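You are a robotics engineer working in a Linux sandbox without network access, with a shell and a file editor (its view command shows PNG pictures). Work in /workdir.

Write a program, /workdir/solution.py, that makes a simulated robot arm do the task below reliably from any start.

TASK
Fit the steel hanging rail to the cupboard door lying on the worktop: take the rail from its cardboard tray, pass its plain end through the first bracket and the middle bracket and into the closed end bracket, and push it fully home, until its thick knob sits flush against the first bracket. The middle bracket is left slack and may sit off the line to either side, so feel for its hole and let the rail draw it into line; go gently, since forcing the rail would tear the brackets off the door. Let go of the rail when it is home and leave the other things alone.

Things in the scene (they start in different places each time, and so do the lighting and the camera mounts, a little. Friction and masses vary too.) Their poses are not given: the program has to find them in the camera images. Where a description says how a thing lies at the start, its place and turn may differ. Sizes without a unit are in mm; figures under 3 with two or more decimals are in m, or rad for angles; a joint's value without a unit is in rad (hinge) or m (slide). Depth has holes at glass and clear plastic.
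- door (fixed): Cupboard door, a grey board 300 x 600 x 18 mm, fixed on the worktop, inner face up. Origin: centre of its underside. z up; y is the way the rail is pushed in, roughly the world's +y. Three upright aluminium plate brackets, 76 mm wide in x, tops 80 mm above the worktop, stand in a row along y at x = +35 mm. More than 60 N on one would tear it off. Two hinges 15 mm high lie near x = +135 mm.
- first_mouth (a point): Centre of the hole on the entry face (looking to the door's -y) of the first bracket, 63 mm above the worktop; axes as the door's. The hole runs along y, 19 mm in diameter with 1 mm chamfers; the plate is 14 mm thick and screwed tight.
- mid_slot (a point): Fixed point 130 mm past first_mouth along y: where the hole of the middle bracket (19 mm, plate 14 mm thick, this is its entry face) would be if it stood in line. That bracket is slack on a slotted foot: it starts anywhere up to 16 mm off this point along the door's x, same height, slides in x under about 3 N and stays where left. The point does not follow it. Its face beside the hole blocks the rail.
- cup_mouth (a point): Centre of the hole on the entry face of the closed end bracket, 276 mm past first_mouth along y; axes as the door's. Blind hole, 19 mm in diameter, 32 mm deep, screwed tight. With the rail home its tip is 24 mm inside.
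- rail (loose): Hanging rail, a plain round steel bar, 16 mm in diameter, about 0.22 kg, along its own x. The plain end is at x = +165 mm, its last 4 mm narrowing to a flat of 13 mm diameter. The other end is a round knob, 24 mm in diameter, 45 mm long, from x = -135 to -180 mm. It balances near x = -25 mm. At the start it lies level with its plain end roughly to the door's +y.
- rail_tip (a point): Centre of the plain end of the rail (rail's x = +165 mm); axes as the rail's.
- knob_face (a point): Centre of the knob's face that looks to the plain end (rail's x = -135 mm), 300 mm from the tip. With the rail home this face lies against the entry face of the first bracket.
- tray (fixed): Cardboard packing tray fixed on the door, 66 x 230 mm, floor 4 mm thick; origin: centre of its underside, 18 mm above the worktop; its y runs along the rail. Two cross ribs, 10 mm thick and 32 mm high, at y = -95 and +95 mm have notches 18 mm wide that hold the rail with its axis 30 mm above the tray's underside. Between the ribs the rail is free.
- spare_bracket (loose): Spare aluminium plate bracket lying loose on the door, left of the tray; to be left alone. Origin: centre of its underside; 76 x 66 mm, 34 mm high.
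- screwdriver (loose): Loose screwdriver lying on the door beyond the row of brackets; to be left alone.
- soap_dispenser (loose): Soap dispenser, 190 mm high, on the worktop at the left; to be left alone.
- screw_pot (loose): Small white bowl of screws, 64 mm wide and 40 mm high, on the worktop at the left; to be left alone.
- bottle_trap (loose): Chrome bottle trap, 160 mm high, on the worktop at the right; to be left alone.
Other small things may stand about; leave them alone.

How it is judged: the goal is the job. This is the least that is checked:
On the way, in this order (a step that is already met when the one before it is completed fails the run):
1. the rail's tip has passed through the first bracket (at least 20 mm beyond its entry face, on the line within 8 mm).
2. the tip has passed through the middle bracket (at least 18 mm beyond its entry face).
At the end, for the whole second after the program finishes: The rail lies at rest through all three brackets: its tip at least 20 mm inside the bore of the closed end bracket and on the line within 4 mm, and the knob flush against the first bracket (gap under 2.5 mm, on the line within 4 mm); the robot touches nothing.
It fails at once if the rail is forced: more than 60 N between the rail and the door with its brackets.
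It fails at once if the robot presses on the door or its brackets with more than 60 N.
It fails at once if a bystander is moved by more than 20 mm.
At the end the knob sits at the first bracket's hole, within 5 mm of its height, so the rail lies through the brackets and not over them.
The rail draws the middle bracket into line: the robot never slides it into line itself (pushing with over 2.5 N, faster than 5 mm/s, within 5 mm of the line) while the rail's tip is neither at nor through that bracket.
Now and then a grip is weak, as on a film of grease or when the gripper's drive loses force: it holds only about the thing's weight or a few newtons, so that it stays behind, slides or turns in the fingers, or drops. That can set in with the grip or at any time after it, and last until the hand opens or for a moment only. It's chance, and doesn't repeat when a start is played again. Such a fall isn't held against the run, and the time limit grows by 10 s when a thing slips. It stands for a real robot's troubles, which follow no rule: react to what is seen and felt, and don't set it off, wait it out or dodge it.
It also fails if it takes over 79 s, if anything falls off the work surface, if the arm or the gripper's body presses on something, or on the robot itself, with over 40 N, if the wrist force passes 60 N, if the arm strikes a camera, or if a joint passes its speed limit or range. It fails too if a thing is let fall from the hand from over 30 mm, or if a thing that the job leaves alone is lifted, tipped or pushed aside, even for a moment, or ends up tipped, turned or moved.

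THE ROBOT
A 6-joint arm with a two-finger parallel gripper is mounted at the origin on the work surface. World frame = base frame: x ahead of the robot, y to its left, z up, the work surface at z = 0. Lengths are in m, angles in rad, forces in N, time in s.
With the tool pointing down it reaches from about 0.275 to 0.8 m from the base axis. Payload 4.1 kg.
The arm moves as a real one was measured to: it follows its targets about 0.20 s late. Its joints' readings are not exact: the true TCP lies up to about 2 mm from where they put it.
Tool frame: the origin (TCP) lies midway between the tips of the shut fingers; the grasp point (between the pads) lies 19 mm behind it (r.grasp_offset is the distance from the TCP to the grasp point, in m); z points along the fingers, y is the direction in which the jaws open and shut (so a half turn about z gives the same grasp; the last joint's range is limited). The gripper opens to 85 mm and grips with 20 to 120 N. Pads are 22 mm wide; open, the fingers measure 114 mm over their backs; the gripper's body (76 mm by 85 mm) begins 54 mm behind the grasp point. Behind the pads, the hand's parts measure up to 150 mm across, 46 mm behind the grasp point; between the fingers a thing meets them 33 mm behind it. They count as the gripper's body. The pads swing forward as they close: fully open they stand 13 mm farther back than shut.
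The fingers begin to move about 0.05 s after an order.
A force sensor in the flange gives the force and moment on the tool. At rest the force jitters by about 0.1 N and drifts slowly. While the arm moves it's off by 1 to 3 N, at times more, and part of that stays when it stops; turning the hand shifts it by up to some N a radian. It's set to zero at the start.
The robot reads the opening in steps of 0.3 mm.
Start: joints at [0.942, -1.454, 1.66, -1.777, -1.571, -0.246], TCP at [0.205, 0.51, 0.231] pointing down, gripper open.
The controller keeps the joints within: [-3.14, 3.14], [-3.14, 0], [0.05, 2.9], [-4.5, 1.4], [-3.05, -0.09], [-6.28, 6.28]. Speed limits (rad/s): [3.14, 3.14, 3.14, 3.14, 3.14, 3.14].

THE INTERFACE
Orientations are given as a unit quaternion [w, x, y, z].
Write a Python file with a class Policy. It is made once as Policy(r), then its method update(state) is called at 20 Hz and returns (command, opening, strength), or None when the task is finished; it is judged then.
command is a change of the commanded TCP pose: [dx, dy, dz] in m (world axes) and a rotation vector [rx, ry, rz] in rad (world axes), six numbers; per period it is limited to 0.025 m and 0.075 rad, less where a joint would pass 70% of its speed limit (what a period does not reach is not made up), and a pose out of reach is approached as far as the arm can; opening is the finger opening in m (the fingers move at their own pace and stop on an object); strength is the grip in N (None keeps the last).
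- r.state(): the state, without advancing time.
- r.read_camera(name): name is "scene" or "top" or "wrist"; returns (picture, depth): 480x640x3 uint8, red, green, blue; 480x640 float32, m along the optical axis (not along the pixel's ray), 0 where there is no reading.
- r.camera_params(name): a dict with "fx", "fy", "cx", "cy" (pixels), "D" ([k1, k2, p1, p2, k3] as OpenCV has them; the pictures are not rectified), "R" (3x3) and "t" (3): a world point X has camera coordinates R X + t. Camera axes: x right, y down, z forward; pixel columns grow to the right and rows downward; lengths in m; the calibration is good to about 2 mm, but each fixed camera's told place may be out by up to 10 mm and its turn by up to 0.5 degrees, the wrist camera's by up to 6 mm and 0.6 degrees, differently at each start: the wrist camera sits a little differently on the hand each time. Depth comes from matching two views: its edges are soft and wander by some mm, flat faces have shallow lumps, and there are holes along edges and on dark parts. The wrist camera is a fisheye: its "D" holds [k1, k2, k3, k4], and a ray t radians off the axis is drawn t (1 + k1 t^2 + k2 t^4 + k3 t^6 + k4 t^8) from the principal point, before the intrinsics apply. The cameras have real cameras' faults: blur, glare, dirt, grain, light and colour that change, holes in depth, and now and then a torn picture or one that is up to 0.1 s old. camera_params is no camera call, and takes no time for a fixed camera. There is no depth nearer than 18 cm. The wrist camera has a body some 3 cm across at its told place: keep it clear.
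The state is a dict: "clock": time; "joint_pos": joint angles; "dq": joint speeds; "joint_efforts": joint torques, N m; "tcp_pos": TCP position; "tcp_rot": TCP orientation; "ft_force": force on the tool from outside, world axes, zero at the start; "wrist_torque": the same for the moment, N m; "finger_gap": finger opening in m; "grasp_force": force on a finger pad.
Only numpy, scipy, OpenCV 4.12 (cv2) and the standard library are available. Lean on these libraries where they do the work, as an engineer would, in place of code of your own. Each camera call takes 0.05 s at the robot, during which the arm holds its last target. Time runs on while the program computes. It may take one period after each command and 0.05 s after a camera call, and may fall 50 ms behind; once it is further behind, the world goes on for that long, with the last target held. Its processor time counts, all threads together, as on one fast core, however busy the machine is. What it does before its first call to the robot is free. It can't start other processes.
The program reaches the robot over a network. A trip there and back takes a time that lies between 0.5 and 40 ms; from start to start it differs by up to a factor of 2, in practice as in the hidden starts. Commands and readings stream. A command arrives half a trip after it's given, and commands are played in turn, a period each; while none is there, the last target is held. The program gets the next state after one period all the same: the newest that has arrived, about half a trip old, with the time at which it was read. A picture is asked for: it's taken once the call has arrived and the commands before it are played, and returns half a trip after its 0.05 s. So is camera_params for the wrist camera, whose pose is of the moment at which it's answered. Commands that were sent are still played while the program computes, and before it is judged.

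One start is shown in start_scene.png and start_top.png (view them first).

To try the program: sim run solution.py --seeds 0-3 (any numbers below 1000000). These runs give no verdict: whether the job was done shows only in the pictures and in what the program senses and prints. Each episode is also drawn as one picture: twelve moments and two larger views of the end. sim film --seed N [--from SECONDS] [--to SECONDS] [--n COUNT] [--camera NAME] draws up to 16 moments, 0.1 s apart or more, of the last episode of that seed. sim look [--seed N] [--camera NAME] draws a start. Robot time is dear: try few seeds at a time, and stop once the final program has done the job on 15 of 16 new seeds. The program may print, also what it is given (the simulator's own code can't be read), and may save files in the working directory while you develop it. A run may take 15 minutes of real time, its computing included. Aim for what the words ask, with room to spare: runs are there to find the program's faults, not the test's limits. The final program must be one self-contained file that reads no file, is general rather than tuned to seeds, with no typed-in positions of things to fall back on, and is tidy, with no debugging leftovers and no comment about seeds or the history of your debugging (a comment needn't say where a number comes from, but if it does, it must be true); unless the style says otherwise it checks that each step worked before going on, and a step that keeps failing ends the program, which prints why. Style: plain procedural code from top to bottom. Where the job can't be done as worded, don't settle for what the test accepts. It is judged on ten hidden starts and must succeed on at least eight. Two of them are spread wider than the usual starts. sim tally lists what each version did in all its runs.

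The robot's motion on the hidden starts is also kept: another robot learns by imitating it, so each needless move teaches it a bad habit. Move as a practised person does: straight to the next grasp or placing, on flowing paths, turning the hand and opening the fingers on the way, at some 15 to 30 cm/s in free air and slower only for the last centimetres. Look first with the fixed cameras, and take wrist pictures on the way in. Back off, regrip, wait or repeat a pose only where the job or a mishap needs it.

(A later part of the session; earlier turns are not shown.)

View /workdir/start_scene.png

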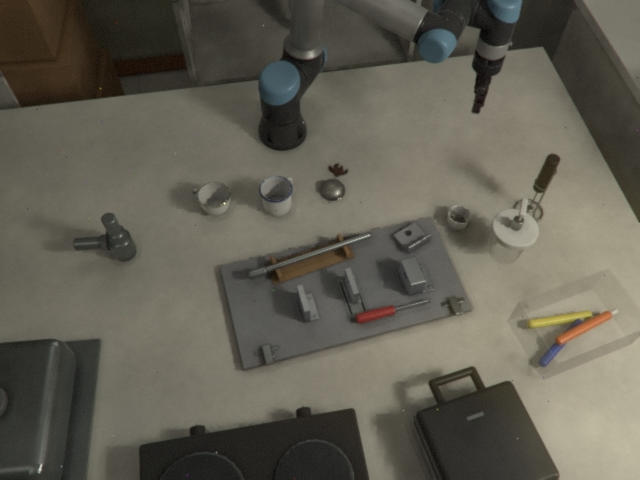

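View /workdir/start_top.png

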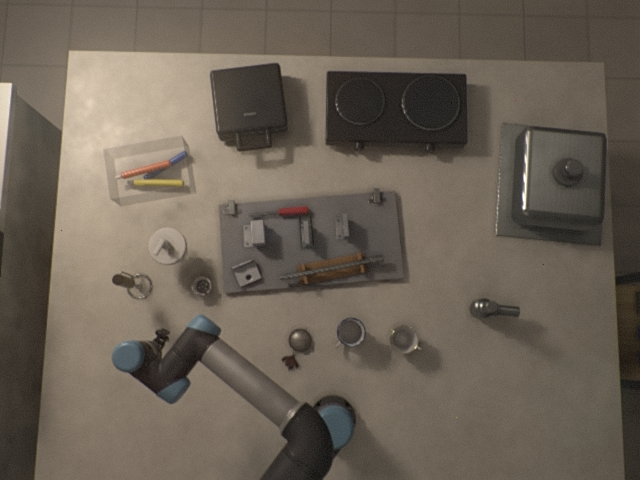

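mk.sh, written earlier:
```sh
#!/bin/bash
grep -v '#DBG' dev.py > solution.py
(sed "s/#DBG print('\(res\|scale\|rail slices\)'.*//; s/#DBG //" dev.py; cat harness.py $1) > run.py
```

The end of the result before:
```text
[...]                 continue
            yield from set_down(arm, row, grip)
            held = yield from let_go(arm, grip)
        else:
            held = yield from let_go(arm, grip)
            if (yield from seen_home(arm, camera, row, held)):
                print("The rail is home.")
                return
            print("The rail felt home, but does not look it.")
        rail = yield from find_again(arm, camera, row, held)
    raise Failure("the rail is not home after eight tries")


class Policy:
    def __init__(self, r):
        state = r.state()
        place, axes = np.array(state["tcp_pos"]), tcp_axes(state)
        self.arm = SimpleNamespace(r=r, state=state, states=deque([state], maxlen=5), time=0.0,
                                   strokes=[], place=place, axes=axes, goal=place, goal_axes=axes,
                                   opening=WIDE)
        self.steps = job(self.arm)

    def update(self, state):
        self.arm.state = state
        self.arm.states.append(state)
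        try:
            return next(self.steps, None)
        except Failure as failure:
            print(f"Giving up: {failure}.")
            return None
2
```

```bash
cd /workdir && cat mk.sh && wc -l dev.py solution.py && cat -n dev.py | sed -n 1,420p
```

```bash
cd /workdir && cat -n dev.py | sed -n '421,$p'
```

```text
#!/bin/bash
grep -v '#DBG' dev.py > solution.py
(sed "s/#DBG print('\(res\|scale\|rail slices\)'.*//; s/#DBG //" dev.py; cat harness.py $1) > run.py
  916 dev.py
  909 solution.py
 1825 total
     1	"""Fit the hanging rail to the cupboard door.
     2	
     3	The rail is carried at its balance point, which keeps the hand over the door and within reach,
     4	and fed through the first two brackets. The hand then slides back to the knob, draws the middle
     5	bracket into line with the rail and pushes it home.
     6	
     7	The fixed cameras give a rough layout, the wrist camera measures it on the way in, and the
     8	force sensor watches every contact. The steps are generators that yield one command a period;
     9	job() at the end lists them in order. Units are m, rad, N and s.
    10	"""
    11	from collections import deque
    12	from types import SimpleNamespace
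    13	
    14	import cv2
    15	import numpy as np
    16	from scipy.interpolate import BSpline
    17	from scipy.optimize import least_squares
    18	from scipy.spatial.transform import Rotation
    19	from scipy.stats import theilslopes
    20	
    21	cv2.setNumThreads(1)
    22	
    23	PERIOD, PICTURE_TIME = 0.05, 0.065
    24	UP = np.array([0.0, 0.0, 1.0])
    25	
    26	# The row frame has the door's axes and stands on the worktop below the first bracket's mouth.
    27	DOOR_TOP, BRACKET_TOP, HOLE_Z, TRAY_AXIS_Z = 0.018, 0.080, 0.063, 0.048
    28	DOOR_CENTRE, DOOR_HALF = np.array([-0.035, 0.125]), np.array([0.150, 0.300])
    29	PLATES = ((0.0, 0.014), (0.130, 0.144), (0.276, 0.316))  # y from entry face to back
    30	RAIL_LENGTH, RAIL_WEIGHT, BAR_RADIUS, KNOB_RADIUS = 0.345, 2.2, 0.008, 0.012
    31	HOME = 0.300  # the tip's depth past the first mouth when the knob is flush
    32	BORNE = 0.158  # a depth at which two brackets bear the rail
    33	
    34	# Places to hold the rail, as distances from its tip, best first.
    35	BALANCE, KNOB = 0.190, 0.322
    36	HOLDS = (BALANCE, 0.205, 0.220, 0.235, 0.250, 0.265, 0.280, KNOB)
    37	STRENGTH, WIDE = 120.0, 0.085
    38	PAD_STIFFNESS = 16.5  # N m/rad: held off its balance, the rail twists the pads and its tip sags
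    39	CONTACT, JAM = 7.0, 16.0  # forces that mean a face is met, and that the rail binds
    40	
    41	# Where the tip is tried about a hole's expected centre, first along the less certain axis:
    42	# up at the first bracket, across at the others.
    43	TRIES = np.array([(0, 0), (5, 0), (-5, 0), (2.5, 5), (2.5, -5), (-2.5, 5), (-2.5, -5)]) * 0.001
    44	
    45	# The flight in is drawn towards these points of the row frame.
    46	FLIGHT = ((-0.10, 0.48, 0.24), (-0.05, 0.32, 0.23), (-0.06, 0.15, 0.21))
    47	
    48	# Height maps cover the worktop in front of the robot.
    49	CELL, MAP_CORNER, MAP_SHAPE = 0.005, np.array([0.15, -0.80]), (170, 300)
    50	
    51	
    52	class Failure(Exception):
    53	    """Ends the job; the text says why."""
    54	
    55	
    56	class Mishap(Exception):
    57	    """Calls for letting go of the rail, looking and taking it anew."""
    58	
    59	
    60	class WeakGrip(Mishap):
    61	    """The fingers no longer press as ordered."""
    62	
    63	
    64	# ---------------------------------------------------------------- geometry
    65	
    66	def turn(yaw):
    67	    return Rotation.from_euler("z", yaw).as_matrix()
    68	
    69	
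    70	def heading(yaw, pitch=0.0):
    71	    """Unit vector along the world's +y, turned by yaw and raised by pitch."""
    72	    return np.array([-np.sin(yaw) * np.cos(pitch), np.cos(yaw) * np.cos(pitch), np.sin(pitch)])
    73	
    74	
    75	def hand_axes(along):
    76	    """Hand pointing down, its x (the camera's side) along a rail and its jaws level."""
    77	    across = np.cross(along, UP)
    78	    across /= np.linalg.norm(across)
    79	    return Rotation.from_matrix(np.column_stack([along, across, np.cross(along, across)]))
    80	
    81	
    82	def tcp_axes(state):
    83	    return Rotation.from_quat(np.roll(state["tcp_rot"], -1))
    84	
    85	
    86	def to_row(row, points):
    87	    return (points - row.origin) @ turn(row.yaw)
    88	
    89	
    90	def to_world(row, x, y, z):
    91	    return row.origin + turn(row.yaw) @ [x, y, z]
    92	
    93	
    94	def rail_point(rail, distance):
    95	    """Point of the rail's axis at a distance from the knob's outer end."""
    96	    return rail.end + heading(rail.yaw, rail.pitch) * distance
    97	
    98	
    99	def above(rail, distance, height):
   100	    return rail_point(rail, distance) * [1, 1, 0] + height * UP
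   101	
   102	
   103	def radius_at(hold):
   104	    return KNOB_RADIUS if hold == KNOB else BAR_RADIUS
   105	
   106	
   107	def beyond_door(row, points):
   108	    """How far points lie outside the door's outline; negative over the door."""
   109	    return (np.abs(to_row(row, points)[..., :2] - DOOR_CENTRE) - DOOR_HALF).max(axis=-1)
   110	
   111	
   112	def ease(u):
   113	    u = np.clip(u, 0.0, 1.0)
   114	    return u * u * (3 - 2 * u)
   115	
   116	
   117	def fit_plane(xy, z, level, tolerances):
   118	    """Slopes and offset of the plane that most points near the given level lie on."""
   119	    terms = np.column_stack([xy, np.ones(len(xy))])
   120	    plane = np.array([0.0, 0.0, level])
   121	    for tolerance in tolerances:
   122	        near = np.abs(z - terms @ plane) < tolerance
   123	        plane = np.linalg.lstsq(terms[near], z[near], rcond=None)[0]
   124	    return plane
   125	
   126	
   127	# ---------------------------------------------------------------- height maps
   128	
   129	def height_map(points):
   130	    cells = np.floor((points[:, :2] - MAP_CORNER) / CELL).astype(int)
   131	    inside = ((cells >= 0) & (cells < MAP_SHAPE)).all(axis=1)
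   132	    index = np.ravel_multi_index(cells[inside].T, MAP_SHAPE)
   133	    total, count = (
   134	        cv2.GaussianBlur(np.bincount(index, w, np.prod(MAP_SHAPE)).reshape(MAP_SHAPE), (0, 0), 0.6)
   135	        for w in (np.clip(points[inside, 2], -0.01, 0.1), np.ones(len(index))))
   136	    return (total / (count + 1e-6)).astype(np.float32)
   137	
   138	
   139	def search_map(heights, centre, half, yaws, score):
   140	    """Best (score, place, yaw) over turned patches of the map, of half sizes in cells."""
   141	    i, j = (centre[:2] - MAP_CORNER) / CELL - 0.5
   142	    best = (-np.inf, centre, 0.0)
   143	    for yaw in yaws:
   144	        c, s = np.cos(yaw), np.sin(yaw)
   145	        warp = np.array([[c, s, j - c * half[1] - s * half[0]], [-s, c, i + s * half[1] - c * half[0]]])
   146	        scores = score(cv2.warpAffine(heights, warp, (2 * half[1] + 1, 2 * half[0] + 1),
   147	                                      flags=cv2.INTER_LINEAR | cv2.WARP_INVERSE_MAP))
   148	        _, value, _, peak = cv2.minMaxLoc(scores)
   149	        if value > best[0]:
   150	            offset = (peak[::-1] - (np.array(scores.shape) - 1) / 2) * CELL
   151	            best = (value, np.append(centre[:2], 0) + turn(yaw)[:, :2] @ offset, yaw)
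   152	    return best
   153	
   154	
   155	def door_template():
   156	    """Heights of the door with its brackets, about the door's centre."""
   157	    x, y = np.mgrid[-36:37, -66:67] * CELL + DOOR_CENTRE[:, None, None]
   158	
   159	    def box(centre, half):
   160	        return (np.clip((half[0] - np.abs(x - centre[0])) / CELL + 0.5, 0, 1)
   161	                * np.clip((half[1] - np.abs(y - centre[1])) / CELL + 0.5, 0, 1))
   162	
   163	    heights = DOOR_TOP * box(DOOR_CENTRE, DOOR_HALF)
   164	    for front, back in PLATES:
   165	        heights += (BRACKET_TOP - DOOR_TOP) * box((0, (front + back) / 2), (0.038, (back - front) / 2))
   166	    return cv2.GaussianBlur(heights, (0, 0), 1).astype(np.float32)
   167	
   168	
   169	def ridge_score(patch):
   170	    """Mean rise above both flanks, over one rail's length."""
   171	    rise = np.minimum(patch - np.roll(patch, 5, axis=0), patch - np.roll(patch, -5, axis=0))
   172	    return cv2.blur(np.clip(rise, -0.005, 0.02), (round(RAIL_LENGTH / CELL), 1))[6:-6, 35:-35]
   173	
   174	
   175	def find_ridge(heights, centre, reach, yaws):
   176	    """Rough rail whose middle lies within reach (across, along) of centre, or None."""
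   177	    half = (round(reach[0] / CELL) + 6, round(reach[1] / CELL) + 35)
   178	    score, middle, yaw = search_map(heights, centre, half, yaws, ridge_score)
   179	    if score < 0.008:
   180	        return None
   181	    return SimpleNamespace(end=middle - heading(yaw) * RAIL_LENGTH / 2, yaw=yaw, pitch=0.0)
   182	
   183	
   184	# ---------------------------------------------------------------- fixed cameras
   185	
   186	def fixed_camera_map(r, name):
   187	    """Height map from two depth pictures, slid along the rays to put the worktop at zero."""
   188	    camera = r.camera_params(name)
   189	    depths = np.stack([r.read_camera(name)[1] for _ in range(2)])
   190	    count = (depths > 0).sum(axis=0)
   191	    v, u = np.nonzero(count)
   192	    rays = np.column_stack([(u - camera["cx"]) / camera["fx"], (v - camera["cy"]) / camera["fy"],
   193	                            np.ones(len(u))]) @ camera["R"]
   194	    points = rays * (depths.sum(axis=0)[v, u] / count[v, u])[:, None] - camera["t"] @ camera["R"]
   195	    cells = (points[:, :2] - MAP_CORNER) / CELL
   196	    inside = ((cells > 0) & (cells < MAP_SHAPE)).all(axis=1)
   197	    points, rays = points[inside], rays[inside]
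   198	    some = points[::7]
   199	    plane = fit_plane(some[:, :2], some[:, 2], np.percentile(some[:, 2], 35), (0.02, 0.012, 0.008, 0.008))
   200	    return height_map(points - rays * ((points[:, :2] @ plane[:2] + plane[2]) / rays[:, 2])[:, None])
   201	
   202	
   203	def survey(r):
   204	    """Row of brackets and rail, to a centimetre or two, from the fixed cameras."""
   205	    template = door_template()
   206	
   207	    def door_score(patch):
   208	        return cv2.matchTemplate(patch, template, cv2.TM_CCOEFF_NORMED)
   209	
   210	    middle = MAP_CORNER + np.array(MAP_SHAPE) * CELL / 2
   211	    for _ in range(3):
   212	        found = []
   213	        for name in ("top", "scene"):
   214	            heights = fixed_camera_map(r, name)
   215	            _, centre, yaw = search_map(heights, middle, (80, 140), np.arange(-0.6, 0.61, 0.05), door_score)
   216	            score, centre, yaw = search_map(heights, centre, (40, 70), yaw + np.arange(-4, 5) * 0.01, door_score)
   217	            rail = find_ridge(heights, centre, (0.14, 0.2), yaw + np.arange(-0.4, 0.41, 0.02))
   218	            if score > 0.55 and rail:
   219	                found.append([*(centre - turn(yaw)[:, :2] @ DOOR_CENTRE), yaw, *rail.end, rail.yaw])
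   220	        if found and np.ptp(found, axis=0)[[0, 1, 4, 5]].max() < 0.08:
   221	            mean = np.mean(found, axis=0)
   222	            return (SimpleNamespace(origin=mean[:3], yaw=mean[3], slack=0.0),
   223	                    SimpleNamespace(end=mean[4:7], yaw=mean[7], pitch=0.0))
   224	    raise Failure("the fixed cameras do not show the door and the rail")
   225	
   226	
   227	# ---------------------------------------------------------------- wrist camera
   228	
   229	def wrist_camera(params, state):
   230	    """The camera's told mount in the tool frame, with the ray of every second pixel."""
   231	    to_tool = tcp_axes(state).as_matrix().T
   232	    matrix = np.array([[params["fx"], 0, params["cx"]], [0, params["fy"], params["cy"]], [0, 0, 1]])
   233	    v, u = np.mgrid[0:480:2, 0:640:2].astype(float)
   234	    flat = cv2.fisheye.undistortPoints(np.dstack([u, v]), matrix, params["D"])
   235	    return SimpleNamespace(matrix=matrix, distortion=params["D"], rays=np.dstack([flat, np.ones_like(u)]),
   236	                           axes=to_tool @ params["R"].T,
   237	                           place=to_tool @ (-params["t"] @ params["R"] - state["tcp_pos"]))
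   238	
   239	
   240	def make_view(camera, row, depth, before, after):
   241	    """Points of one depth picture about the camera, levelled on the door and the worktop."""
   242	    velocity = (after["tcp_pos"] - before["tcp_pos"]) / max(after["clock"] - before["clock"], PERIOD)
   243	    tool = tcp_axes(before).as_matrix()
   244	    place = after["tcp_pos"] - velocity * PERIOD + tool @ camera.place
   245	    smooth = cv2.medianBlur(depth, 5)[::2, ::2]
   246	    points = (camera.rays * smooth[..., None]) @ (tool @ camera.axes).T
   247	    some = points[::3, ::3][smooth[::3, ::3] > 0]
   248	    outside = beyond_door(row, some + place)
   249	    clear = (np.abs(outside) > 0.03) & (outside < 0.15)
   250	    if clear.sum() < 500:
   251	        return None
   252	    z = some[clear, 2] - DOOR_TOP * (outside[clear] < 0)
   253	    plane = fit_plane(some[clear, :2], z, np.percentile(z, 30), (0.005, 0.003, 0.0015, 0.001))
   254	    if abs(plane[2] + place[2]) > 0.03 or np.abs(plane[:2]).max() > 0.03:
   255	        return None
   256	    level = Rotation.from_rotvec([-plane[1], plane[0], 0]).as_matrix()
   257	    blind = cv2.morphologyEx((smooth == 0).astype(np.uint8), cv2.MORPH_OPEN, np.ones((11, 11)))
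   258	    blind = cv2.dilate(blind, np.ones((9, 9)))  # the fingers, with their soft edges
   259	    blind[:len(blind) // 2] = 0
   260	    view = SimpleNamespace(points=points @ level.T, valid=(smooth > 0) & (blind == 0), blind=blind,
   261	                           holes=depth == 0, tool=tool,
   262	                           tilt=tool.T @ [-plane[1], plane[0], 0], velocity=velocity * [1, 1, 0],
   263	                           place=np.append(place[:2], -plane[2]))
   264	    view.brackets = find_brackets(view, row)
   265	    return view
   266	
   267	
   268	def find_brackets(view, row):
   269	    """(number, centre about the camera) of each bracket whose top is wholly in view."""
   270	    local = to_row(row, view.points + view.place)
   271	    tops = (view.valid & (np.abs(local[..., 2] - BRACKET_TOP) < 0.006)).astype(np.uint8)
   272	    tops = cv2.morphologyEx(tops, cv2.MORPH_OPEN, np.ones((3, 3)))
   273	    blind = cv2.dilate(view.blind, np.ones((3, 3)), borderValue=1) > 0
   274	    count, labels, stats, _ = cv2.connectedComponentsWithStats(tops)
   275	    found = []
   276	    for label in range(1, count):
   277	        if stats[label, cv2.CC_STAT_AREA] < 200 or blind[labels == label].any():
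   278	            continue
   279	        low, high = np.percentile(local[labels == label][:, :2], [2, 98], axis=0)
   280	        centre, size = (low + high) / 2, (high - low) / 0.96
   281	        for number, (front, back) in enumerate(PLATES):
   282	            if (np.abs(centre - [0, (front + back) / 2]).max() < 0.06
   283	                    and np.abs(size - [0.074, back - front]).max() < 0.005):
   284	                eye = to_row(row, view.place)
   285	                lean = 0.002 * (centre[0] - eye[0]) / (eye[2] - BRACKET_TOP)  # depth wears the far edge away
   286	                found.append((number, to_world(row, centre[0] + lean, centre[1], BRACKET_TOP) - view.place))
   287	    return found
   288	
   289	
   290	def fit_row(views, row):
   291	    """Row's pose and slack, the camera's twist and each picture's age, from all sightings."""
   292	    sightings = [(k, number, seen) for k, view in enumerate(views) for number, seen in view.brackets]
   293	    if {number for _, number, _ in sightings} != {0, 1, 2}:
   294	        return None
   295	    index, number, seen = map(np.array, zip(*sightings))
   296	    places, velocities = np.array([v.place for v in views]), np.array([v.velocity for v in views])
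   297	    along = np.mean(PLATES, axis=1)[number]
   298	
   299	    def misfit(p):
   300	        x, y, yaw, slack, twist = p[:5]
   301	        points = places[index] - velocities[index] * p[5:][index, None] + seen @ turn(twist).T
   302	        local = (points - [x, y, 0]) @ turn(yaw)
   303	        return np.concatenate([(local[:, 0] - slack * (number == 1)) / 0.0005,
   304	                               (local[:, 1] - along) / 0.001, p[5:] / 0.01, [twist / 0.006]])
   305	
   306	    best = least_squares(misfit, np.r_[row.origin[:2], row.yaw, np.zeros(2 + len(views))], x_scale=0.01)
   307	    best = least_squares(misfit, best.x, loss="cauchy", f_scale=1.5, x_scale=0.01, max_nfev=25)
   308	    if np.median(np.abs(best.fun)) > 2 or abs(best.x[3]) > 0.022:
   309	        return None
   310	    x, y, yaw, slack, twist = best.x[:5]
   311	    #DBG print('res',np.round(best.fun,1),number)
   312	    return SimpleNamespace(origin=np.array([x, y, 0]), yaw=yaw, slack=slack), twist, best.x[5:]
   313	
   314	
   315	def place_from_fingers(camera, views, axes):
   316	    """The camera's place on the hand, from the outline that the open fingers leave in depth."""
   317	    holes = np.mean([view.holes for view in views], axis=0, dtype=np.float32)
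   318	    x, y = np.arange(-0.015, 0.030, 0.00025), np.arange(-0.065, 0.065, 0.00025)
   319	    grid = np.dstack([*np.meshgrid(x, y, indexing="ij"), np.full((len(x), len(y)), -0.013)])
   320	    rays = (grid - camera.place) @ axes
   321	    pixels = cv2.fisheye.distortPoints(rays[..., :2] / rays[..., 2:], camera.matrix, camera.distortion)
   322	    finger = cv2.remap(holes, pixels.astype(np.float32), None, cv2.INTER_LINEAR) > 0.6
   323	    finger = cv2.morphologyEx(finger.astype(np.uint8), cv2.MORPH_OPEN, np.ones((17, 17)))
   324	    corners = []
   325	    for side in (-1, 1):
   326	        half = finger[:, side * y > 0.03][:, ::side]
   327	        outward = y[side * y > 0.03][::side]
   328	        front = np.flatnonzero(half.sum(axis=1) > 16)
   329	        if len(front) < 70:
   330	            raise Failure("the wrist camera does not show the fingers")
   331	        corners.append([x[front[-1]], outward[half[front[-64:-16]].argmax(axis=1)].mean(), -0.013])
   332	    # The outline is that of the pads' corners, grown by the depth's soft edge.
   333	    scale = 0.0840 / (corners[1][1] - corners[0][1])
   334	    #DBG print('scale',scale,np.round(corners,4))
   335	    return np.array([0.0115, 0, -0.013]) - scale * (np.mean(corners, axis=0) - camera.place)
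   336	
   337	
   338	def calibrate(camera, views, row):
   339	    """Measure the row and correct the camera's mount; the views are moved to match."""
   340	    fitted = fit_row(views, row)
   341	    if fitted is None:
   342	        return None
   343	    row, twist, ages = fitted
   344	    tool = views[-1].tool
   345	    correction = np.median([view.tilt for view in views], axis=0) + tool.T @ UP * twist
   346	    axes = Rotation.from_rotvec(correction).as_matrix() @ camera.axes
   347	    place = place_from_fingers(camera, views, axes)
   348	    shift = tool @ (place - camera.place) * [1, 1, 0]
   349	    #DBG print('mount',np.round(correction*1e3,1),np.round((place-camera.place)*1e3,1),'ages',np.round(ages,3))
   350	    camera.axes, camera.place = axes, place
   351	    row.origin += shift
   352	    for view, age in zip(views, ages):
   353	        view.points = view.points @ turn(twist).T
   354	        view.place += shift - view.velocity * age
   355	    return row
   356	
   357	
   358	def fit_rail(views, rail):
   359	    """Refine a rough rail: its axis from slices of the bar, its place along that from the knob's end."""
   360	    local = []
   361	    for view in views:
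   362	        points = view.points[view.valid] @ turn(rail.yaw)
   363	        points[:, 0] *= 1 - 0.004 / points[:, 2]  # seen from aside, a bar's crest leans to the camera
   364	        points[:, 1] *= 1 + 0.002 / points[:, 2]  # and a far end's soft edge trails away from it
   365	        points += (view.place - rail.end * [1, 1, 0]) @ turn(rail.yaw)
   366	        local.append(points[(np.abs(points[:, 0]) < 0.05) & (points[:, 2] < 0.13)])
   367	    local = np.vstack(local)
   368	    band = local[np.abs(local[:, 0]) < 0.022]
   369	    slices = []
   370	    for start in np.arange(0.06, 0.33, 0.01):
   371	        x, _, z = band[(band[:, 1] >= start) & (band[:, 1] < start + 0.01)].T
   372	        if len(z) > 40:
   373	            top = np.percentile(z, 90)
   374	            crest = x[z > top - 0.005]
   375	            if 0.0025 < crest.std() < 0.006:
   376	                slices.append([start + 0.005, crest.mean(), top - BAR_RADIUS])
   377	    if len(slices) < 5:
   378	        return None
   379	    along, across, height = np.transpose(slices)
   380	    (dx, x0), (dz, z0) = (theilslopes(v, along, method="joint")[:2] for v in (across, height))
   381	    #DBG print('rail slices',len(slices),np.std(across-x0-dx*along),np.std(height-z0-dz*along))
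   382	    x, y, z = local.T
   383	    aside, rise = np.abs(x - x0 - dx * y), z - z0 - dz * y
   384	
   385	    crest = np.flatnonzero((aside < 0.003) & (np.abs(y) < 0.06))
   386	    crest = crest[np.argsort(-y[crest])]
   387	    on_knob = np.abs(rise[crest] - KNOB_RADIUS) < 0.004
   388	    if min(on_knob.sum(), (~on_knob).sum()) < 15:
   389	        return None
   390	    end = y[crest[np.argmax(np.cumsum(np.where(on_knob, 1, -1)))]] + KNOB_RADIUS * dz
   391	
   392	    floors = {}  # the height of what lies where the fingers would come down
   393	    for hold in HOLDS:
   394	        under = ((np.abs(aside - radius_at(hold) - 0.017) < 0.011)
   395	                 & (np.abs(y - end - (RAIL_LENGTH - hold) / np.hypot(1, dz)) < 0.017))
   396	        floors[hold] = np.percentile(z[under], 95) if under.sum() > 20 else DOOR_TOP
   397	    return SimpleNamespace(end=rail.end * [1, 1, 0] + turn(rail.yaw) @ [x0 + dx * end, end, z0 + dz * end],
   398	                           yaw=rail.yaw - np.arctan(dx), pitch=np.arctan(dz), floors=floors)
   399	
   400	
   401	def locate_rail(views, guess, reach, swing):
   402	    """The rail within reach (across, along) and swing (yaw) of a guess, or None."""
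   403	    if not views:
   404	        return None
   405	    points = np.vstack([view.points[view.valid][::2] + view.place for view in views])
   406	    rough = find_ridge(height_map(points), rail_point(guess, RAIL_LENGTH / 2), reach,
   407	                       guess.yaw + np.arange(-swing, swing + 0.01, 0.02))
   408	    return rough and fit_rail(views, rough)
   409	
   410	
   411	# ---------------------------------------------------------------- motion
   412	
   413	def tick(arm, extra=0.0):
   414	    """Send one period, and some extra time, of the strokes under way; take in the next state."""
   415	    arm.strokes = [s for s in arm.strokes if arm.time < s.start + s.duration]
   416	    arm.time += PERIOD + extra
   417	    place, axes = arm.goal.copy(), arm.goal_axes
   418	    for move in reversed(arm.strokes):
   419	        share = ease((arm.time - move.start) / move.duration)
   420	        rest = np.array([np.interp(share, move.shares, column) for column in move.rest.T])
```

```text
   421	        place, axes = place - rest[:3], Rotation.from_rotvec(-rest[3:]) * axes
   422	    step, spin = place - arm.place, (axes * arm.axes.inv()).as_rotvec()
   423	    share = min(1.0, 0.024 / max(np.linalg.norm(step), 1e-9), 0.07 / max(np.linalg.norm(spin), 1e-9))
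   424	    arm.place, arm.axes = arm.place + step * share, Rotation.from_rotvec(spin * share) * arm.axes
   425	    yield np.concatenate([step, spin]) * share, arm.opening, STRENGTH
   426	
   427	
   428	def stroke(arm, pose, duration=0.0, via=(), speed=np.inf):
   429	    """Start a smooth move from the last goal to a pose (place, axes); it blends with others.
   430	
   431	    The path is the spline that the via poses pull on. It takes the duration, plus the time
   432	    for its length at the given speed.
   433	    """
   434	    place, axes = pose
   435	    control = np.array([np.r_[place - p, (axes * a.inv()).as_rotvec()]
   436	                        for p, a in [(arm.goal, arm.goal_axes), *via, pose]])
   437	    degree = min(len(control) - 1, 3)
   438	    knots = np.r_[np.zeros(degree), np.linspace(0, 1, len(control) - degree + 1), np.ones(degree)]
   439	    rest = BSpline(knots, control, degree)(np.linspace(0, 1, 200))
   440	    steps = np.linalg.norm(np.diff(rest, axis=0) * [1, 1, 1, 0.1, 0.1, 0.1], axis=1)
   441	    length = np.r_[0, np.cumsum(steps + 1e-12)]
   442	    arm.strokes.append(SimpleNamespace(start=arm.time, duration=duration + length[-1] / speed,
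   443	                                       shares=length / length[-1], rest=rest))
   444	    arm.goal, arm.goal_axes = np.array(place), axes
   445	
   446	
   447	def time_left(arm):
   448	    return max([s.start + s.duration - arm.time for s in arm.strokes], default=0.0)
   449	
   450	
   451	def finish(arm, early=0.0):
   452	    while time_left(arm) > early:
   453	        yield from tick(arm)
   454	
   455	
   456	def wait(arm, duration):
   457	    for _ in range(round(duration / PERIOD)):
   458	        yield from tick(arm)
   459	
   460	
   461	def take_views(arm, camera, row):
   462	    """A list of one wrist view, or of none if the picture is of no use."""
   463	    before = arm.r.state()
   464	    _, depth = arm.r.read_camera("wrist")
   465	    view = make_view(camera, row, depth, before, arm.r.state())
   466	    return [view] if view else []
   467	
   468	
   469	def halt(arm, here=False):
   470	    """Drop the strokes under way; stay at the last target, or here where the hand now is."""
   471	    arm.strokes = []
   472	    arm.goal, arm.goal_axes = (arm.state["tcp_pos"] if here else arm.place).copy(), arm.axes
   473	
   474	
   475	# ---------------------------------------------------------------- feeling
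   476	
   477	def mean_force(arm):
   478	    return np.mean([state["ft_force"] for state in arm.states], axis=0)
   479	
   480	
   481	def jaw_moment(arm):
   482	    """Moment about the jaws' axis from the rail, less the hand's own weight and inertia."""
   483	    first, middle, last = list(arm.states)[-3:]
   484	    before, after = max(middle["clock"] - first["clock"], 0.02), max(last["clock"] - middle["clock"], 0.02)
   485	    change = (last["tcp_pos"] - middle["tcp_pos"]) / after - (middle["tcp_pos"] - first["tcp_pos"]) / before
   486	    acceleration, torque, up = tcp_axes(middle).inv().apply(
   487	        [2 * change / (before + after), middle["wrist_torque"], UP])
   488	    return -torque[1] - 1.73 * up[0] - 0.207 * acceleration[0]
   489	
   490	
   491	def extra_moment(arm, grip):
   492	    """What the jaws' moment has beyond that of the rail hanging free."""
   493	    return jaw_moment(arm) - grip.tare_moment - grip.moment
   494	
   495	
   496	def check_gap(arm, grip):
   497	    if not -0.007 < arm.state["finger_gap"] - 2 * radius_at(grip.hold) < 0.002:
   498	        raise Mishap("the rail is not between the fingers as it should be")
   499	
   500	
   501	def check_grip_force(arm):
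   502	    if arm.state["grasp_force"] < 0.6 * STRENGTH:
   503	        raise WeakGrip("the grip has lost its force")
   504	
   505	
   506	def check_jam(arm, tare, limit=JAM):
   507	    if np.linalg.norm(arm.state["ft_force"] - tare) > limit:
   508	        halt(arm, here=True)
   509	        raise Mishap("the rail binds")
   510	
   511	
   512	def hand_pose(grip, tip, along):
   513	    """TCP place and axes that put the held rail's tip at tip, pointing along."""
   514	    axes = hand_axes(along) * Rotation.from_rotvec([0, grip.moment / PAD_STIFFNESS, 0])
   515	    return tip - along * grip.hold + axes.apply([0, 0, grip.bite]), axes
   516	
   517	
   518	def held_rail(arm, grip):
   519	    """Where the rail is if it has kept its place in the hand."""
   520	    axes = tcp_axes(arm.state) * Rotation.from_rotvec([0, -grip.moment / PAD_STIFFNESS, 0])
   521	    along = axes.apply([1.0, 0, 0])
   522	    return SimpleNamespace(end=arm.state["tcp_pos"] - axes.apply([RAIL_LENGTH - grip.hold, 0, grip.bite]),
   523	                           yaw=np.arctan2(-along[0], along[1]), pitch=np.arcsin(along[2]))
   524	
   525	
   526	def tip_depth(row, rail):
   527	    return to_row(row, rail_point(rail, RAIL_LENGTH))[1]
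   528	
   529	
   530	def is_threaded(row, rail):
   531	    """Whether the rail lies in the first bracket's hole."""
   532	    depth = tip_depth(row, rail)
   533	    x, _, z = to_row(row, rail_point(rail, RAIL_LENGTH - depth + 0.007))
   534	    return depth > -0.002 and np.hypot(x, z - HOLE_Z) < 0.008
   535	
   536	
   537	# ---------------------------------------------------------------- steps: finding
   538	
   539	def fly_in(arm, camera, row, rail):
   540	    """Sweep along the row to above the rail, the hand tilted to look ahead, taking pictures."""
   541	    axes = hand_axes(heading(rail.yaw, -0.4))
   542	    via = [(to_world(row, *point), axes) for point in FLIGHT]
   543	    stroke(arm, (above(rail, RAIL_LENGTH - BALANCE - 0.07, 0.19), axes), via=via, speed=0.19)
   544	    views = []
   545	    while time_left(arm) > 0:
   546	        x, y, _ = to_row(row, arm.state["tcp_pos"])
   547	        if x > -0.25 and y < 0.43:
   548	            break
   549	        yield from tick(arm)
   550	    while time_left(arm) > 0.1:
   551	        yield from wait(arm, 0.05)
   552	        yield from tick(arm, PICTURE_TIME / 2)  # the hand keeps its pace across the camera's pause
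   553	        views += take_views(arm, camera, row)
   554	        yield from tick(arm, PICTURE_TIME / 2)
   555	    return views
   556	
   557	
   558	def measure(arm, camera, row, rail):
   559	    """Exact row and rail from the flight in, which is flown again if a bracket was missed."""
   560	    for _ in range(3):
   561	        views = yield from fly_in(arm, camera, row, rail)
   562	        exact = calibrate(camera, views, row)
   563	        if exact:
   564	            yield from tick(arm)
   565	            rail.end, rail.yaw = to_world(exact, *to_row(row, rail.end)), rail.yaw + exact.yaw - row.yaw
   566	            return exact, (locate_rail(views[-8:], rail, (0.04, 0.0), 0.16)
   567	                           or (yield from find_again(arm, camera, exact, rail)))
   568	        stroke(arm, (to_world(row, *FLIGHT[0]), arm.goal_axes), 2.0)
   569	        yield from finish(arm)
   570	    raise Failure("the wrist camera does not show all three brackets")
   571	
   572	
   573	def find_again(arm, camera, row, guess):
   574	    """The rail, seen twice in the same place from high above it; updates the row's slack."""
   575	    earlier, shifts = [], iter((-0.1, 0.1, -0.2, 0.0))
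   576	    distance = RAIL_LENGTH - BALANCE
   577	    for _ in range(12):
   578	        place = above(guess, distance, 0.27)
   579	        if np.linalg.norm(place - arm.goal) > 0.04:
   580	            rise = (np.append(arm.goal[:2], place[2]), arm.goal_axes)
   581	            stroke(arm, (place, hand_axes(heading(guess.yaw))), 0.3, [rise], speed=0.25)
   582	            yield from finish(arm, early=0.4)
   583	            arm.opening = WIDE
   584	            yield from finish(arm)
   585	        yield from wait(arm, 0.2)
   586	        views = take_views(arm, camera, row)
   587	        rail = locate_rail(views, guess, (0.2, 0.15), 0.7)
   588	        if rail and earlier and np.linalg.norm(rail.end - guess.end) < 0.004:
   589	            break
   590	        shift = 0.0 if rail else next(shifts, None)
   591	        if shift is None:
   592	            raise Failure("the rail is nowhere to be seen")
   593	        earlier, guess, distance = views if rail else [], rail or guess, RAIL_LENGTH - BALANCE + shift
   594	    else:
   595	        raise Failure("the rail does not lie still")
   596	    views += earlier
   597	    rail = fit_rail(views, rail) or rail
   598	    past_middle = tip_depth(row, rail) - np.mean(PLATES[1])
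   599	    middles = [view.place + seen for view in views for number, seen in view.brackets if number == 1]
   600	    if is_threaded(row, rail) and past_middle > 0:
   601	        middles = [rail_point(rail, RAIL_LENGTH - past_middle)]
   602	    if middles:
   603	        row.slack = to_row(row, np.mean(middles, axis=0))[0]
   604	    #DBG print('again',to_row(row,rail.end),rail.yaw-row.yaw,rail.pitch,tip_depth(row,rail),is_threaded(row,rail),row.slack)
   605	    return rail
   606	
   607	
   608	def seen_home(arm, camera, row, held):
   609	    """Rise from the knob and see whether the rail lies home."""
   610	    stroke(arm, (above(held, 0.02, 0.155), arm.goal_axes), 0.8)
   611	    yield from finish(arm, early=0.3)
   612	    arm.opening = WIDE
   613	    yield from finish(arm)
   614	    for _ in range(3):
   615	        yield from wait(arm, 0.15)
   616	        views = take_views(arm, camera, row)
   617	        rail = views and fit_rail(views, held)
   618	        #DBG print('final',rail and (tip_depth(row,rail),tip_depth(row,held),to_row(row,rail_point(rail,.05)),rail.yaw-row.yaw,rail.pitch))
   619	        if rail and is_threaded(row, rail) and tip_depth(row, rail) > HOME - 0.003:
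   620	            return True
   621	    return False
   622	
   623	
   624	# ---------------------------------------------------------------- steps: taking hold
   625	
   626	def aim_grip(arm, grip, rail, hold, bite):
   627	    """Set the grip up for a place on the rail; returns the hand's pose for it."""
   628	    grip.rail, grip.hold, grip.bite, grip.moment, grip.closed = rail, hold, bite, 0.0, False
   629	    grip.place, grip.axes = hand_pose(grip, rail_point(rail, RAIL_LENGTH), heading(rail.yaw, rail.pitch))
   630	    grip.tare_force = mean_force(arm)
   631	    arm.opening = 2 * radius_at(hold) + 0.02
   632	    return grip.place, grip.axes
   633	
   634	
   635	def close_on_arrival(arm, grip):
   636	    deadline = arm.time + time_left(arm) + 1.5
   637	    while np.linalg.norm(arm.state["tcp_pos"] - grip.place) > 0.002:
   638	        if np.linalg.norm(arm.state["ft_force"] - grip.tare_force) > 10 or arm.time > deadline:
   639	            halt(arm, here=True)
   640	            raise Mishap("the fingers did not get round the rail")
   641	        yield from tick(arm)
   642	    arm.opening, grip.closed = 0.0, True
   643	    yield from wait(arm, 0.1)
   644	    grip.tare_force, grip.tare_moment = arm.state["ft_force"], jaw_moment(arm)
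   645	    yield from wait(arm, 0.2)
   646	    check_gap(arm, grip)
   647	    grip.moment = RAIL_WEIGHT * (grip.hold - BALANCE)
   648	
   649	
   650	def grasp(arm, row, grip, rail):
   651	    """Come down on the best place that has room for the fingers, in line with the rail."""
   652	    borne = is_threaded(row, rail) and tip_depth(row, rail) > PLATES[1][1]
   653	    for hold in (KNOB,) if borne else HOLDS:
   654	        room = rail_point(rail, RAIL_LENGTH - hold)[2] - rail.floors[hold] - 0.002 - 0.011 * abs(rail.pitch)
   655	        if room > 0.004:
   656	            break
   657	    else:
   658	        raise Failure("there is no room for the fingers beside the rail")
   659	    place, axes = aim_grip(arm, grip, rail, hold, min(room, 0.014))
   660	    #DBG print('hold',hold,'room %.4f'%room)
   661	    if np.linalg.norm(place - arm.goal) < 0.02:
   662	        stroke(arm, (place, axes), 0.1, speed=0.03)
   663	    elif room < 0.014:  # the fingertips come close to what the rail lies on
   664	        stroke(arm, (place + 0.02 * UP, axes), 0.3, [(place + 0.08 * UP, axes)], speed=0.22)
   665	        yield from finish(arm, early=0.3)
   666	        stroke(arm, (place, axes), 0.9)
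   667	    else:
   668	        stroke(arm, (place, axes), 0.3, [(place + 0.07 * UP, axes)], speed=0.22)
   669	    yield from close_on_arrival(arm, grip)
   670	
   671	
   672	def shift_to_knob(arm, row, grip, course):
   673	    """Feed the rail on until two brackets bear it, then slide the open hand back to the knob."""
   674	    course.depth = max(course.depth, BORNE)
   675	    stroke(arm, course_pose(row, grip, course), 0.4)
   676	    for _ in range(10):
   677	        yield from tick(arm)
   678	        check_gap(arm, grip)
   679	        check_jam(arm, course.tare)
   680	    rail = held_rail(arm, grip)
   681	    # Let go, the rail tips back by the play in the two holes.
   682	    rail.end, rail.pitch = rail.end - 0.005 * UP, rail.pitch + 0.02
   683	    rail.floors = {KNOB: DOOR_TOP}
   684	    pose = aim_grip(arm, grip, rail, KNOB, 0.014)
   685	    yield from wait(arm, 0.1)
   686	    stroke(arm, pose, 0.9)
   687	    yield from close_on_arrival(arm, grip)
   688	    course.speed, course.tare = 0.0, grip.tare_force
   689	    stroke(arm, course_pose(row, grip, course), 0.4)
   690	
   691	
   692	# ---------------------------------------------------------------- steps: moving the rail
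   693	
   694	def carry(arm, row, grip, rail):
   695	    """Lift the rail and draw its tip back round the first bracket; returns the tip's depth.
   696	
   697	    The rail is turned on the way, so that the knob keeps to the row's line, clear of what
   698	    stands beside the door.
   699	    """
   700	    middle, level = rail_point(rail, RAIL_LENGTH - grip.hold), heading(rail.yaw)
   701	    x, y, z = to_row(row, rail_point(rail, RAIL_LENGTH))
   702	    height = max(0.072 if x < -0.05 or y < -0.005 else 0.105, z + 0.012, rail.end[2] + 0.012)
   703	    way = [(0.6 * x - 0.026, 0.6 * y, height, 0.13), (-0.066, 0.0, height, 0.13),
   704	           (-0.058, -0.028, height, 0.13)] if y > -0.005 else []
   705	    way += [(0.0, -0.022, HOLE_Z, 0.0), (0.0, -0.009, HOLE_Z, 0.0)]
   706	
   707	    def pose(x, y, z, yaw):
   708	        return hand_pose(grip, to_world(row, x, y, z), heading(row.yaw + yaw))
   709	
   710	    def watch(early):
   711	        while time_left(arm) > early:
   712	            yield from tick(arm)
   713	            check_gap(arm, grip)
   714	            check_grip_force(arm)
   715	            check_jam(arm, grip.tare_force, JAM if extras else 2 * JAM)
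   716	            held = held_rail(arm, grip)
   717	            if extras or (held.end[2] > rail.end[2] + 0.007 and rail_point(held, RAIL_LENGTH)[2] > z + 0.007):
   718	                extras.append(extra_moment(arm, grip))  # steady, while the rail hangs free
   719	                if abs(extras[-1]) > 0.15:
   720	                    raise Mishap("the rail has turned in the fingers or drags on something")
   721	
   722	    extras = []
   723	    stroke(arm, hand_pose(grip, [*middle[:2], height] + level * grip.hold, level), 0.25, speed=0.13)
   724	    yield from watch(0.25)
   725	    stroke(arm, pose(*way[-1]), 0.6, [pose(*point) for point in way[:-1]], speed=0.2)
   726	    yield from watch(0.6)
   727	    grip.moment += np.median(extras or [0.0])
   728	    stroke(arm, pose(*way[-1]), 0.4)
   729	    yield from watch(0.05)
   730	    return way[-1][1]
   731	
   732	
   733	def course_pose(row, grip, course):
   734	    """Hand pose for the course's depth, with the rail pivoting in the first hole.
   735	
   736	    The tip swings over to the middle bracket's hole and, once through, draws that bracket
   737	    back: a little past the line, to make up for the play in the holes and the pads.
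   738	    """
   739	    out, back, ready = ease((course.depth - np.array([0.012, BORNE, 0.238])) / [0.1, 0.075, 0.028])
   740	    aim = row.slack * out * (1 - back) - np.clip(row.slack, -0.004, 0.004) * back * (1 - ready)
   741	    along = turn(row.yaw) @ [aim / PLATES[1][0] + course.swing[0], 1, course.swing[1]]
   742	    along /= np.linalg.norm(along)
   743	    pivot = to_world(row, course.give[0], 0.007, HOLE_Z + course.give[1])
   744	    return hand_pose(grip, pivot + along * (course.depth - 0.007), along)
   745	
   746	
   747	def line_up(arm, row, grip, course, rail):
   748	    """Bring a rail that already lies in the first hole back onto its course."""
   749	    course.depth = min(tip_depth(row, rail), HOME - 0.003)
   750	    for face, _ in PLATES:
   751	        if abs(course.depth - face) < 0.006:
   752	            course.depth = face - 0.007
   753	    if abs(row.slack) > 0.002 and course.depth < PLATES[2][0]:
   754	        course.depth = min(course.depth, 0.235)  # the middle bracket has yet to be drawn in
   755	    stroke(arm, course_pose(row, grip, course), 0.3, speed=0.06)
   756	    while time_left(arm) > 0:
   757	        yield from tick(arm)
   758	        check_jam(arm, course.tare, 2 * JAM)
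   759	
   760	
   761	def advance(arm, row, grip, course, face, creep):
   762	    """Feed the rail on, creeping at the given face. True once past it, False if stopped by it."""
   763	    while True:
   764	        yield from tick(arm)
   765	        depth = tip_depth(row, held_rail(arm, grip))
   766	        check_gap(arm, grip)
   767	        if depth > BORNE:  # here a weak grip can safely be renewed
   768	            check_grip_force(arm)
   769	        across, ahead, up = (arm.state["ft_force"] - course.tare) @ turn(row.yaw)
   770	        if -ahead > CONTACT and depth > face - 0.007:
   771	            halt(arm, here=True)
   772	            return False
   773	        check_jam(arm, course.tare)
   774	        if depth > face + 0.006:
   775	            return True
   776	        sideways = np.array([across, up])
   777	        course.give += 2e-5 * (sideways - np.clip(sideways, -4, 4))
   778	        to_go = max(face - 0.004 - course.depth, 0)
   779	        course.speed = min(course.speed + 0.6 * PERIOD, np.sqrt(creep ** 2 + 0.6 * to_go), 0.16)
   780	        course.depth += min(course.speed * PERIOD, max(to_go, creep * PERIOD))
   781	        if course.depth > face + 0.025:
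   782	            raise Failure("the arm cannot follow the rail's line")
   783	        if to_go > 0.03:
   784	            course.swing *= 0.85
   785	        arm.goal, arm.goal_axes = course_pose(row, grip, course)
   786	
   787	
   788	def pass_bracket(arm, row, grip, course, number):
   789	    """Feed the tip into a bracket; if it meets the face, feel round for the hole."""
   790	    face = PLATES[number][0]
   791	    if course.depth > face:
   792	        return
   793	    for attempt, offset in enumerate(TRIES if number else TRIES[:, ::-1]):
   794	        if attempt:
   795	            course.give, course.swing = (course.give, offset / face) if number else (offset.copy(), course.swing)
   796	            stroke(arm, course_pose(row, grip, course), 0.25)
   797	            yield from finish(arm)
   798	        if (yield from advance(arm, row, grip, course, face, 0.02)):
   799	            if number < 2 and extra_moment(arm, grip) > 0.6:
   800	                raise Mishap("the fingers slide along the rail")
   801	            if number == 1:
   802	                row.slack, course.swing[0] = row.slack + offset[0], 0.0
   803	            return
   804	        course.depth, course.speed = tip_depth(row, held_rail(arm, grip)) - 0.005, 0.0
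   805	        stroke(arm, course_pose(row, grip, course), 0.2)
   806	        yield from finish(arm)
   807	    raise Mishap(f"the tip does not find the hole of bracket {number + 1}")
   808	
   809	
   810	def fit(arm, row, grip, rail):
   811	    """Take the rail from wherever it lies through the brackets and push it home."""
   812	    yield from grasp(arm, row, grip, rail)
   813	    course = SimpleNamespace(depth=0.0, speed=0.0, swing=np.zeros(2), give=np.zeros(2), tare=grip.tare_force)
   814	    if is_threaded(row, rail):
   815	        yield from line_up(arm, row, grip, course, rail)
   816	    else:
   817	        course.depth = yield from carry(arm, row, grip, rail)
   818	        course.tare = mean_force(arm)
   819	    yield from pass_bracket(arm, row, grip, course, 0)
   820	    yield from pass_bracket(arm, row, grip, course, 1)
   821	    if grip.hold != KNOB:
   822	        yield from shift_to_knob(arm, row, grip, course)
   823	    yield from pass_bracket(arm, row, grip, course, 2)
   824	    if (yield from advance(arm, row, grip, course, HOME, 0.012)):
   825	        raise Mishap("the knob did not meet the first bracket")
   826	
   827	
   828	def set_down(arm, row, grip):
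   829	    """If the rail is still held, lower it until it is borne by something else."""
   830	    halt(arm)
   831	    yield from wait(arm, 0.2)
   832	    rail = held_rail(arm, grip)
   833	    depth = tip_depth(row, rail) if is_threaded(row, rail) else 0.0
   834	    if not grip.closed or depth > BORNE - 0.005:
   835	        return
   836	    lowest = 0.005 + (DOOR_TOP if beyond_door(row, arm.goal) < 0.03 else 0)
   837	    if np.linalg.norm((arm.goal - grip.place)[:2]) < 0.06:
   838	        lowest = max(lowest, grip.place[2])
   839	    if depth > 0.005:  # tilted further, the rail would wedge in the hole
   840	        tilt = np.sqrt(max(0.17 ** 2 - (rail.yaw - row.yaw) ** 2, 0))
   841	        lowest = max(lowest, HOLE_Z - grip.bite - tilt * (grip.hold - depth))
   842	    while arm.goal[2] > lowest:
   843	        if (arm.state["finger_gap"] < 0.008 or arm.state["grasp_force"] < 0.5
   844	                or (arm.state["ft_force"] - grip.tare_force)[2] > 3):
   845	            halt(arm, here=True)
   846	            return
   847	        if arm.opening == 0 and abs(extra_moment(arm, grip)) > grip.moment + 0.15:
   848	            arm.opening = arm.state["finger_gap"] + 0.003  # one end is down: let the rail pivot
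   849	        arm.goal = arm.goal - 0.03 * PERIOD * UP
   850	        yield from tick(arm)
   851	    yield from wait(arm, 0.15)
   852	
   853	
   854	def put_back(arm, grip):
   855	    """Undo the short move made since the fingers closed."""
   856	    halt(arm)
   857	    stroke(arm, (grip.place, grip.axes), 0.1, speed=0.03)
   858	    while time_left(arm) > 0:
   859	        yield from tick(arm)
   860	        if np.linalg.norm(arm.state["ft_force"] - grip.tare_force) > CONTACT:
   861	            halt(arm, here=True)
   862	    yield from wait(arm, 0.1)
   863	
   864	
   865	def let_go(arm, grip):
   866	    """Open round the rail; returns where it was held."""
   867	    held = held_rail(arm, grip)
   868	    arm.opening = 2 * radius_at(grip.hold) + 0.02
   869	    yield from wait(arm, 0.15)
   870	    return held
   871	
   872	
   873	def job(arm):
   874	    camera = wrist_camera(arm.r.camera_params("wrist"), arm.state)
   875	    row, rail = survey(arm.r)
   876	    row, rail = yield from measure(arm, camera, row, rail)
   877	    grip = SimpleNamespace()
   878	    for _ in range(8):
   879	        try:
   880	            yield from fit(arm, row, grip, rail)
   881	        except Mishap as mishap:
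   882	            print(f"At {arm.state['clock']:.1f} s {mishap}.")
   883	            if isinstance(mishap, WeakGrip) and np.linalg.norm(arm.place - grip.place) < 0.025:
   884	                yield from put_back(arm, grip)
   885	                yield from let_go(arm, grip)
   886	                rail = grip.rail
   887	                continue
   888	            yield from set_down(arm, row, grip)
   889	            held = yield from let_go(arm, grip)
   890	        else:
   891	            held = yield from let_go(arm, grip)
   892	            if (yield from seen_home(arm, camera, row, held)):
   893	                print("The rail is home.")
   894	                return
   895	            print("The rail felt home, but does not look it.")
   896	        rail = yield from find_again(arm, camera, row, held)
   897	    raise Failure("the rail is not home after eight tries")
   898	
   899	
   900	class Policy:
   901	    def __init__(self, r):
   902	        state = r.state()
   903	        place, axes = np.array(state["tcp_pos"]), tcp_axes(state)
   904	        self.arm = SimpleNamespace(r=r, state=state, states=deque([state], maxlen=5), time=0.0,
   905	                                   strokes=[], place=place, axes=axes, goal=place, goal_axes=axes,
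   906	                                   opening=WIDE)
   907	        self.steps = job(self.arm)
   908	
   909	    def update(self, state):
   910	        self.arm.state = state
   911	        self.arm.states.append(state)
   912	        try:
   913	            return next(self.steps, None)
   914	        except Failure as failure:
   915	            print(f"Giving up: {failure}.")
   916	            return None
```

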